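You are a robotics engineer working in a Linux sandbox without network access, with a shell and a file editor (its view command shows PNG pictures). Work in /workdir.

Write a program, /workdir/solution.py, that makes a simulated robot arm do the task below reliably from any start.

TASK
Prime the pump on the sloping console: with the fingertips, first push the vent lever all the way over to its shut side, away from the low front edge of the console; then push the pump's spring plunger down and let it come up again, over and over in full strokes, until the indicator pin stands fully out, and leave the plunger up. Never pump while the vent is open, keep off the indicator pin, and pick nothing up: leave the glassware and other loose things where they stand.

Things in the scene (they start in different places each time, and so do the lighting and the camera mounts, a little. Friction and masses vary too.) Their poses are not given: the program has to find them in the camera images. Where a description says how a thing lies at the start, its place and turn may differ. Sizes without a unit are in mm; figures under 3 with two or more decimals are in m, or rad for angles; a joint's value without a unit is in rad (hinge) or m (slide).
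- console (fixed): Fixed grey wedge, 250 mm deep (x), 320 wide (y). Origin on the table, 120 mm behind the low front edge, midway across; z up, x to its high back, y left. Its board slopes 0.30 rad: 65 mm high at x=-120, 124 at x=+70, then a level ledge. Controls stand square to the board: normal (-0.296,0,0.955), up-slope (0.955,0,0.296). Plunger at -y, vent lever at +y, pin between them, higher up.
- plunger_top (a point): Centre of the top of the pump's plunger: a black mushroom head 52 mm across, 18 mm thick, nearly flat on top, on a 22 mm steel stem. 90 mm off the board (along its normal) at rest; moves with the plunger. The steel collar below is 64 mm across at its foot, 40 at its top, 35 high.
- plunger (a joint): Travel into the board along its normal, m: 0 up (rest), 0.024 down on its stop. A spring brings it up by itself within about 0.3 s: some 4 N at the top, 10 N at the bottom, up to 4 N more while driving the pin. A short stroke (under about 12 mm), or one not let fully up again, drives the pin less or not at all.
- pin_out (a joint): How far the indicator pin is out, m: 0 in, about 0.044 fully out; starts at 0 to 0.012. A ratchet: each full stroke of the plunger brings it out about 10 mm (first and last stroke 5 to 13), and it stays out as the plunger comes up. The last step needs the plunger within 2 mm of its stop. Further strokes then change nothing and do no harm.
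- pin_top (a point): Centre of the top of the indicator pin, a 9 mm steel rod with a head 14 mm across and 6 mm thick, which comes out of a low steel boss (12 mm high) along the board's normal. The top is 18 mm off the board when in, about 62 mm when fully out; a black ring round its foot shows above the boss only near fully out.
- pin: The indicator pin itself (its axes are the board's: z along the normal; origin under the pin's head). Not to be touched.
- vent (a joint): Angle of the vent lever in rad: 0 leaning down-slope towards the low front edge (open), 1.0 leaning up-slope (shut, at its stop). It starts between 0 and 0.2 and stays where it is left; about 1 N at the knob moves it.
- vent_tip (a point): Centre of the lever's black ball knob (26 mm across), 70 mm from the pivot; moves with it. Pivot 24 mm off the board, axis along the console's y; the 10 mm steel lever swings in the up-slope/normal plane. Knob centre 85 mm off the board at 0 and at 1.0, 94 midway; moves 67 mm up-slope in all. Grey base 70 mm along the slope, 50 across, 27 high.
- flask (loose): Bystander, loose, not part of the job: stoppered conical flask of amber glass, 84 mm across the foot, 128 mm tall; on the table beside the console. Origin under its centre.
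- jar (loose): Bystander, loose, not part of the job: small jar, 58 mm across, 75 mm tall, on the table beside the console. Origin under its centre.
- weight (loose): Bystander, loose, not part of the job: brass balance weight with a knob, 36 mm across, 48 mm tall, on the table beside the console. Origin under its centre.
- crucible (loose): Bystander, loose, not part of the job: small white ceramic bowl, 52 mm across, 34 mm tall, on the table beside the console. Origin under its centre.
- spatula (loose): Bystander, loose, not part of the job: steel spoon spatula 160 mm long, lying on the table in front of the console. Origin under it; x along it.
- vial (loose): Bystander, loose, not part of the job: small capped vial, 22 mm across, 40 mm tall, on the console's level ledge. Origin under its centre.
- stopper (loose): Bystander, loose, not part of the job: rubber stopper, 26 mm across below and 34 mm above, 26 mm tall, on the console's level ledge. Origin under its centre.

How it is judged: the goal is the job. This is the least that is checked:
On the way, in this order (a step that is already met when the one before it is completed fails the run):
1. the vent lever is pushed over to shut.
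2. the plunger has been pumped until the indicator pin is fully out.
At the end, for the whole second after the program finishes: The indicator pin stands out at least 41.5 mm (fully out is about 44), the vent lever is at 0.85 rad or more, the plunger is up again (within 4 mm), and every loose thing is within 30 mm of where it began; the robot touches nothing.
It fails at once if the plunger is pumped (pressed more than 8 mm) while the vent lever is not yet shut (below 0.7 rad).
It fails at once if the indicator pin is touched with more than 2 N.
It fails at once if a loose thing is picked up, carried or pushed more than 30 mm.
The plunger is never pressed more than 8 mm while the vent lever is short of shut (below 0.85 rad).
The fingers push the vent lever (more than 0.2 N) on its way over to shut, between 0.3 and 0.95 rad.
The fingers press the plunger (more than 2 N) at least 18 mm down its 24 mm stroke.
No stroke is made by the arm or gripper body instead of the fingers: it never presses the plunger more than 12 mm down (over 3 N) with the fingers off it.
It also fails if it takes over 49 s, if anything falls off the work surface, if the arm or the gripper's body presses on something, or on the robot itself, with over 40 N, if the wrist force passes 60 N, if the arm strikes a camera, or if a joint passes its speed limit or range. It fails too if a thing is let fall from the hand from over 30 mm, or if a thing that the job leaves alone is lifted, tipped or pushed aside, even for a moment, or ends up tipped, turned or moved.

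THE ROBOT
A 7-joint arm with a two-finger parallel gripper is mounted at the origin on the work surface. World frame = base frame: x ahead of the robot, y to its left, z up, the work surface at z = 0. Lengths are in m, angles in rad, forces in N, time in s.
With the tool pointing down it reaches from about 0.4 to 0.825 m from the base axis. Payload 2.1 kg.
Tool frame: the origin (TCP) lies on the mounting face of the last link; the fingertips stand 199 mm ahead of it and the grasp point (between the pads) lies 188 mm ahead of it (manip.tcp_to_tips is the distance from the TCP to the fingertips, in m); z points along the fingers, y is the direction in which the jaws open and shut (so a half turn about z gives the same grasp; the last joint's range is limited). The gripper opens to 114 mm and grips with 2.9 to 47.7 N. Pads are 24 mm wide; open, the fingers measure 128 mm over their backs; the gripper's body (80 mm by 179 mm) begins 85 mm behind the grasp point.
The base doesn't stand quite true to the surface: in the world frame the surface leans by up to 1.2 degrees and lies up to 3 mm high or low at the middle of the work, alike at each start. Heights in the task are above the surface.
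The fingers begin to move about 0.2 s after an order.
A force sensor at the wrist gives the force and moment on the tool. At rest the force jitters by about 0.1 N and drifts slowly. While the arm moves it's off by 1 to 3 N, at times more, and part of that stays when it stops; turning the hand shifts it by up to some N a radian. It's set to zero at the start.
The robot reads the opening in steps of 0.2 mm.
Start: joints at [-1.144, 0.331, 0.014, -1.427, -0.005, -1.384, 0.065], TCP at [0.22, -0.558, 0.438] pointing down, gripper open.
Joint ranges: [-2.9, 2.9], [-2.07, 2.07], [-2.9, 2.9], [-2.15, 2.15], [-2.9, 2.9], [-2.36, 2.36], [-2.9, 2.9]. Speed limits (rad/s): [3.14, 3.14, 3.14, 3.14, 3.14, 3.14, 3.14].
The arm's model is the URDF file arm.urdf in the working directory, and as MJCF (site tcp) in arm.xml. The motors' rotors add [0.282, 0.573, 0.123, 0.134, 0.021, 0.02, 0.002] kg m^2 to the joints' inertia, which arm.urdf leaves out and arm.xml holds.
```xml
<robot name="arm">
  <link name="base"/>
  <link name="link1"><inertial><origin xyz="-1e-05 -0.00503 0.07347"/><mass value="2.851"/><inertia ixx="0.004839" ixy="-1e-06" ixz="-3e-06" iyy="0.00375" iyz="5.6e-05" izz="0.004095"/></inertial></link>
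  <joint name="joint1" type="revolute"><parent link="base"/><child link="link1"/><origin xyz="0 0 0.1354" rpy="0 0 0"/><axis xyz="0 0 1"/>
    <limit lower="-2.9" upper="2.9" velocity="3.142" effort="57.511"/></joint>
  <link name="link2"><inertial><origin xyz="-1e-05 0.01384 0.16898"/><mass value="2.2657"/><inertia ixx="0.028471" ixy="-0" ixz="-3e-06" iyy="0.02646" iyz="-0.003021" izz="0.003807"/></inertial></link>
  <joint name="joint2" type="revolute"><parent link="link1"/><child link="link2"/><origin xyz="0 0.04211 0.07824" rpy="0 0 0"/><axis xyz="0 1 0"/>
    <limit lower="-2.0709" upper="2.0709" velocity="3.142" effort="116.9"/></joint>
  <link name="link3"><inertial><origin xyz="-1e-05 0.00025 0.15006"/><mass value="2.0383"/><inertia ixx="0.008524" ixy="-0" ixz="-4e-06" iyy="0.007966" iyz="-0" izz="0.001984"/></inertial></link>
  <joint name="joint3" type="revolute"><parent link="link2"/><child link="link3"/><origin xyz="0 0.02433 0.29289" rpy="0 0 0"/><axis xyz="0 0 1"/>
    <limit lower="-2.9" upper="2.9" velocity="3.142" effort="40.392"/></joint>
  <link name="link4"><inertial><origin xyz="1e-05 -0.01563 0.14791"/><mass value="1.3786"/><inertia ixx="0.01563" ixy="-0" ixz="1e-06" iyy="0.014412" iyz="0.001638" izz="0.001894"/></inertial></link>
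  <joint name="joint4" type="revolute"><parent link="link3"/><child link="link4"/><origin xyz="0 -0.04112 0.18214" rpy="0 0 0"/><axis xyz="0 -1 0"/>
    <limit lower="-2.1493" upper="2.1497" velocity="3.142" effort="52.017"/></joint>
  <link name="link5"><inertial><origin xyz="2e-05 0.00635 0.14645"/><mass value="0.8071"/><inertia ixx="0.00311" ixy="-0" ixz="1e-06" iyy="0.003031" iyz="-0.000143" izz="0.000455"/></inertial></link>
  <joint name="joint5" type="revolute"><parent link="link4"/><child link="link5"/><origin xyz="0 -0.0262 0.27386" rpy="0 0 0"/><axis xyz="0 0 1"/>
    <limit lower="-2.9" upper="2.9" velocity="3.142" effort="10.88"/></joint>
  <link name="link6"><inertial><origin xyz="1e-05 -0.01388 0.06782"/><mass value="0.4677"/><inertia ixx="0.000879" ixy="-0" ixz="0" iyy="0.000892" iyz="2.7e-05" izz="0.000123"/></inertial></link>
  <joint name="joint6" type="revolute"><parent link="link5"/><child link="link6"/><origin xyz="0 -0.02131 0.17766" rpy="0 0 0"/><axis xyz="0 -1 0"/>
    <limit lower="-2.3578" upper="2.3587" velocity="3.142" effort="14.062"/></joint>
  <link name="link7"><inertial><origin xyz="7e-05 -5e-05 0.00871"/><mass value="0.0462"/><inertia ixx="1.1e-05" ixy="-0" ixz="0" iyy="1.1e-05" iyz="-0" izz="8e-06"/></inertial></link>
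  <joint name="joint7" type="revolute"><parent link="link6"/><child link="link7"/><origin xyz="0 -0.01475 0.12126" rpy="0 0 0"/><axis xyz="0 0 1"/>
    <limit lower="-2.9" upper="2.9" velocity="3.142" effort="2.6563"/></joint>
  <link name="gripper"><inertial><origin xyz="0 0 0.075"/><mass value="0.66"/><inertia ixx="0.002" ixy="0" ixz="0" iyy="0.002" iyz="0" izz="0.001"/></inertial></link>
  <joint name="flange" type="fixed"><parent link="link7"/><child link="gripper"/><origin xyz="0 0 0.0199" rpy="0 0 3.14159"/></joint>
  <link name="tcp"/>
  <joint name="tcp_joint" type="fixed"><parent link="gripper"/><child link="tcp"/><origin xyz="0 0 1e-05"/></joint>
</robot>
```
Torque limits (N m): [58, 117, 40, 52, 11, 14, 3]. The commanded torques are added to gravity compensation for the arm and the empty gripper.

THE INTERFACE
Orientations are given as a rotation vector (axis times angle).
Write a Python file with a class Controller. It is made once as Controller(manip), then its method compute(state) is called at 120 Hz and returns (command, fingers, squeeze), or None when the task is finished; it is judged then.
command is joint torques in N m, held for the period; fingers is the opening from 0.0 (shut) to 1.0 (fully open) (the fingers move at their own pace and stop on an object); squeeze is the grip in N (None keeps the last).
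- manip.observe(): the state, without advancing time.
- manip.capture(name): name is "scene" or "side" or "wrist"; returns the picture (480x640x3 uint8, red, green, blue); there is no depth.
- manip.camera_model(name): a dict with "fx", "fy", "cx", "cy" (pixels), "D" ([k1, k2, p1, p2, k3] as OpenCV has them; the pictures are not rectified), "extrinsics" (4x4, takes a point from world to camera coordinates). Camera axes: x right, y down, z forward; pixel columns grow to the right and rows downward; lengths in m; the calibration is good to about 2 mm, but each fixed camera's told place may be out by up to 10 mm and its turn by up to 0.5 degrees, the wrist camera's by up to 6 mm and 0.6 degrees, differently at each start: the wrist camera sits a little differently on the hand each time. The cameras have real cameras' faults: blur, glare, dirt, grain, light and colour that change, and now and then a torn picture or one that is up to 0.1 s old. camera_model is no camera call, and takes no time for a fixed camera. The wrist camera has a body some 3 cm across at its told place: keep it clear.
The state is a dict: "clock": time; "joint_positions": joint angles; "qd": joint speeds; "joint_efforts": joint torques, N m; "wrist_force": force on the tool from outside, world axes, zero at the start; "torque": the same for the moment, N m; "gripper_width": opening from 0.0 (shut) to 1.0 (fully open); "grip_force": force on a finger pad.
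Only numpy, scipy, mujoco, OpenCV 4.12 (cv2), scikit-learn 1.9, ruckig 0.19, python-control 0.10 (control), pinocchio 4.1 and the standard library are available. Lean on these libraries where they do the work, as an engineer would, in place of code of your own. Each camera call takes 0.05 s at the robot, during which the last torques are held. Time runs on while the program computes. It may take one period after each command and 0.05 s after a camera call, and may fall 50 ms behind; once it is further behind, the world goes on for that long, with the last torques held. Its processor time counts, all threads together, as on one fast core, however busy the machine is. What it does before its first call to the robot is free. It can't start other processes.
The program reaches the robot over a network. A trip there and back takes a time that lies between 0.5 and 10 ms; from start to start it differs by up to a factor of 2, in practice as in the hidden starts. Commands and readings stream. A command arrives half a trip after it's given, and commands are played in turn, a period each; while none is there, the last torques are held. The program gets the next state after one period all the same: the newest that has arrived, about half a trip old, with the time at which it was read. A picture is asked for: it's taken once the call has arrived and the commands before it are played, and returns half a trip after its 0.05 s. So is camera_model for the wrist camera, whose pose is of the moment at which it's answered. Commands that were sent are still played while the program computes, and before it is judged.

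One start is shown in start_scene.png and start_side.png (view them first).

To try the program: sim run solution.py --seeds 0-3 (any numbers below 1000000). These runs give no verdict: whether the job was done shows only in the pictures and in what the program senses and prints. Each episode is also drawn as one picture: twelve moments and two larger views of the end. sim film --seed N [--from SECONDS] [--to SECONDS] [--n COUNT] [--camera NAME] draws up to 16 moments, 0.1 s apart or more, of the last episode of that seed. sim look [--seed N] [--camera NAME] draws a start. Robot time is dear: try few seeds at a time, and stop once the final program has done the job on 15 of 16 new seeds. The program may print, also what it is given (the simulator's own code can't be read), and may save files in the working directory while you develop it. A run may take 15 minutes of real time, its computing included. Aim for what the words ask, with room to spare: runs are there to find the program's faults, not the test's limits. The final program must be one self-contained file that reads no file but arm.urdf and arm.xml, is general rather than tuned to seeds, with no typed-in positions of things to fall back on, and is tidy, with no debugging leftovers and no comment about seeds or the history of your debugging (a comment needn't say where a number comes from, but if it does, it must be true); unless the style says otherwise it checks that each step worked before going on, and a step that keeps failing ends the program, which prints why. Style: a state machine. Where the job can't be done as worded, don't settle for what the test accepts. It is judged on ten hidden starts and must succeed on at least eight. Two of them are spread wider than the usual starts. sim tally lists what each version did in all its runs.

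```bash
cd /workdir; ls -la; cat arm.xml; sim --help; nproc
```

View /workdir/start_scene.png

View /workdir/start_side.png

```text
total 1000
drwxr-xr-x  3 agent agent   4096 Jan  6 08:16 .
drwxr-xr-x 23 root  root    4096 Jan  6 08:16 ..
-rw-r--r--  1 agent agent   3464 Jan  1  1970 arm.urdf
-rw-r--r--  1 agent agent   2406 Jan  1  1970 arm.xml
drwxr-xr-x  2 agent agent   4096 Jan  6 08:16 pics
-rw-r--r--  1 agent agent 636985 Jan  1  1970 start_scene.png
-rw-r--r--  1 agent agent 361530 Jan  1  1970 start_side.png
<mujoco model="arm">
  <compiler angle="radian" eulerseq="XYZ"/>
  <worldbody>
    <body name="link1" pos="0 0 0.1354" euler="0 0 0">
      <joint name="joint1" axis="0 0 1" range="-2.9 2.9" armature="0.282"/>
      <inertial pos="-1e-05 -0.00503 0.07347" mass="2.851" fullinertia="0.004839 0.00375 0.004095 -1e-06 -3e-06 5.6e-05"/>
      <body name="link2" pos="0 0.04211 0.07824" euler="0 0 0">
        <joint name="joint2" axis="0 1 0" range="-2.0709 2.0709" armature="0.573"/>
        <inertial pos="-1e-05 0.01384 0.16898" mass="2.2657" fullinertia="0.028471 0.02646 0.003807 -0 -3e-06 -0.003021"/>
        <body name="link3" pos="0 0.02433 0.29289" euler="0 0 0">
          <joint name="joint3" axis="0 0 1" range="-2.9 2.9" armature="0.123"/>
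          <inertial pos="-1e-05 0.00025 0.15006" mass="2.0383" fullinertia="0.008524 0.007966 0.001984 -0 -4e-06 -0"/>
          <body name="link4" pos="0 -0.04112 0.18214" euler="0 0 0">
            <joint name="joint4" axis="0 -1 0" range="-2.1493 2.1497" armature="0.134"/>
            <inertial pos="1e-05 -0.01563 0.14791" mass="1.3786" fullinertia="0.01563 0.014412 0.001894 -0 1e-06 0.001638"/>
            <body name="link5" pos="0 -0.0262 0.27386" euler="0 0 0">
              <joint name="joint5" axis="0 0 1" range="-2.9 2.9" armature="0.0207"/>
              <inertial pos="2e-05 0.00635 0.14645" mass="0.8071" fullinertia="0.00311 0.003031 0.000455 -0 1e-06 -0.000143"/>
              <body name="link6" pos="0 -0.02131 0.17766" euler="0 0 0">
                <joint name="joint6" axis="0 -1 0" range="-2.3578 2.3587" armature="0.0204"/>
                <inertial pos="1e-05 -0.01388 0.06782" mass="0.4677" fullinertia="0.000879 0.000892 0.000123 -0 0 2.7e-05"/>
                <body name="link7" pos="0 -0.01475 0.12126" euler="0 0 0">
                  <joint name="joint7" axis="0 0 1" range="-2.9 2.9" armature="0.00213"/>
                  <inertial pos="7e-05 -5e-05 0.00871" mass="0.0462" fullinertia="1.1e-05 1.1e-05 8e-06 -0 0 -0"/>
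                  <body name="gripper" pos="0 0 0.0199" euler="0 0 3.14159">
                    <inertial pos="0 0 0.075" mass="0.66" diaginertia="0.002 0.002 0.001"/>
                    <site name="tcp" pos="0 0 1e-05"/>
                  </body>
                </body>
              </body>
            </body>
          </body>
        </body>
      </body>
    </body>
  </worldbody>
</mujoco>usage: sim [-h] {run,look,film,tally} ...

positional arguments:
  {run,look,film,tally}

options:
  -h, --help            show this help message and exit
4
```

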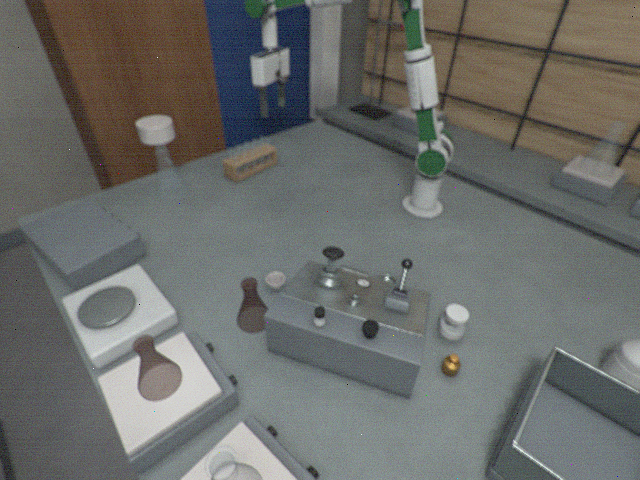

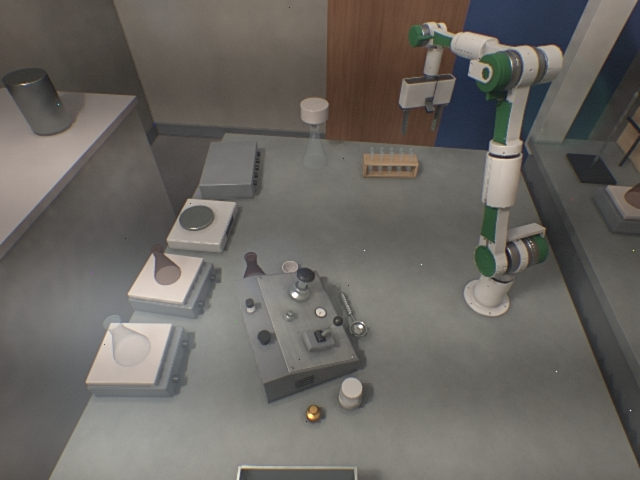

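```bash
cd /workdir; sim run --help; sim look --help; sim film --help; for s in 1 2 3 4 5 6; do sim look --seed $s; done; ls pics; python -c "import mujoco;print(mujoco.__version__)"; python --version
```

```text
usage: sim run [-h] [--seeds SEEDS] [--film] program

positional arguments:
  program

options:
  -h, --help     show this help message and exit
  --seeds SEEDS
  --film
usage: sim look [-h] [--seed SEED] [--camera CAMERA]

options:
  -h, --help       show this help message and exit
  --seed SEED
  --camera CAMERA
usage: sim film [-h] [--seed SEED] [--from START] [--to STOP] [--n N]
                [--camera CAMERA]

options:
  -h, --help       show this help message and exit
  --seed SEED
  --from START
  --to STOP
  --n N
  --camera CAMERA
picture: /workdir/pics/look_1.png
picture: /workdir/pics/look_2.png
picture: /workdir/pics/look_3.png
picture: /workdir/pics/look_4.png
picture: /workdir/pics/look_5.png
picture: /workdir/pics/look_6.png
look_1.png
look_2.png
look_3.png
look_4.png
look_5.png
look_6.png
3.10.0
Python 3.13.15
```

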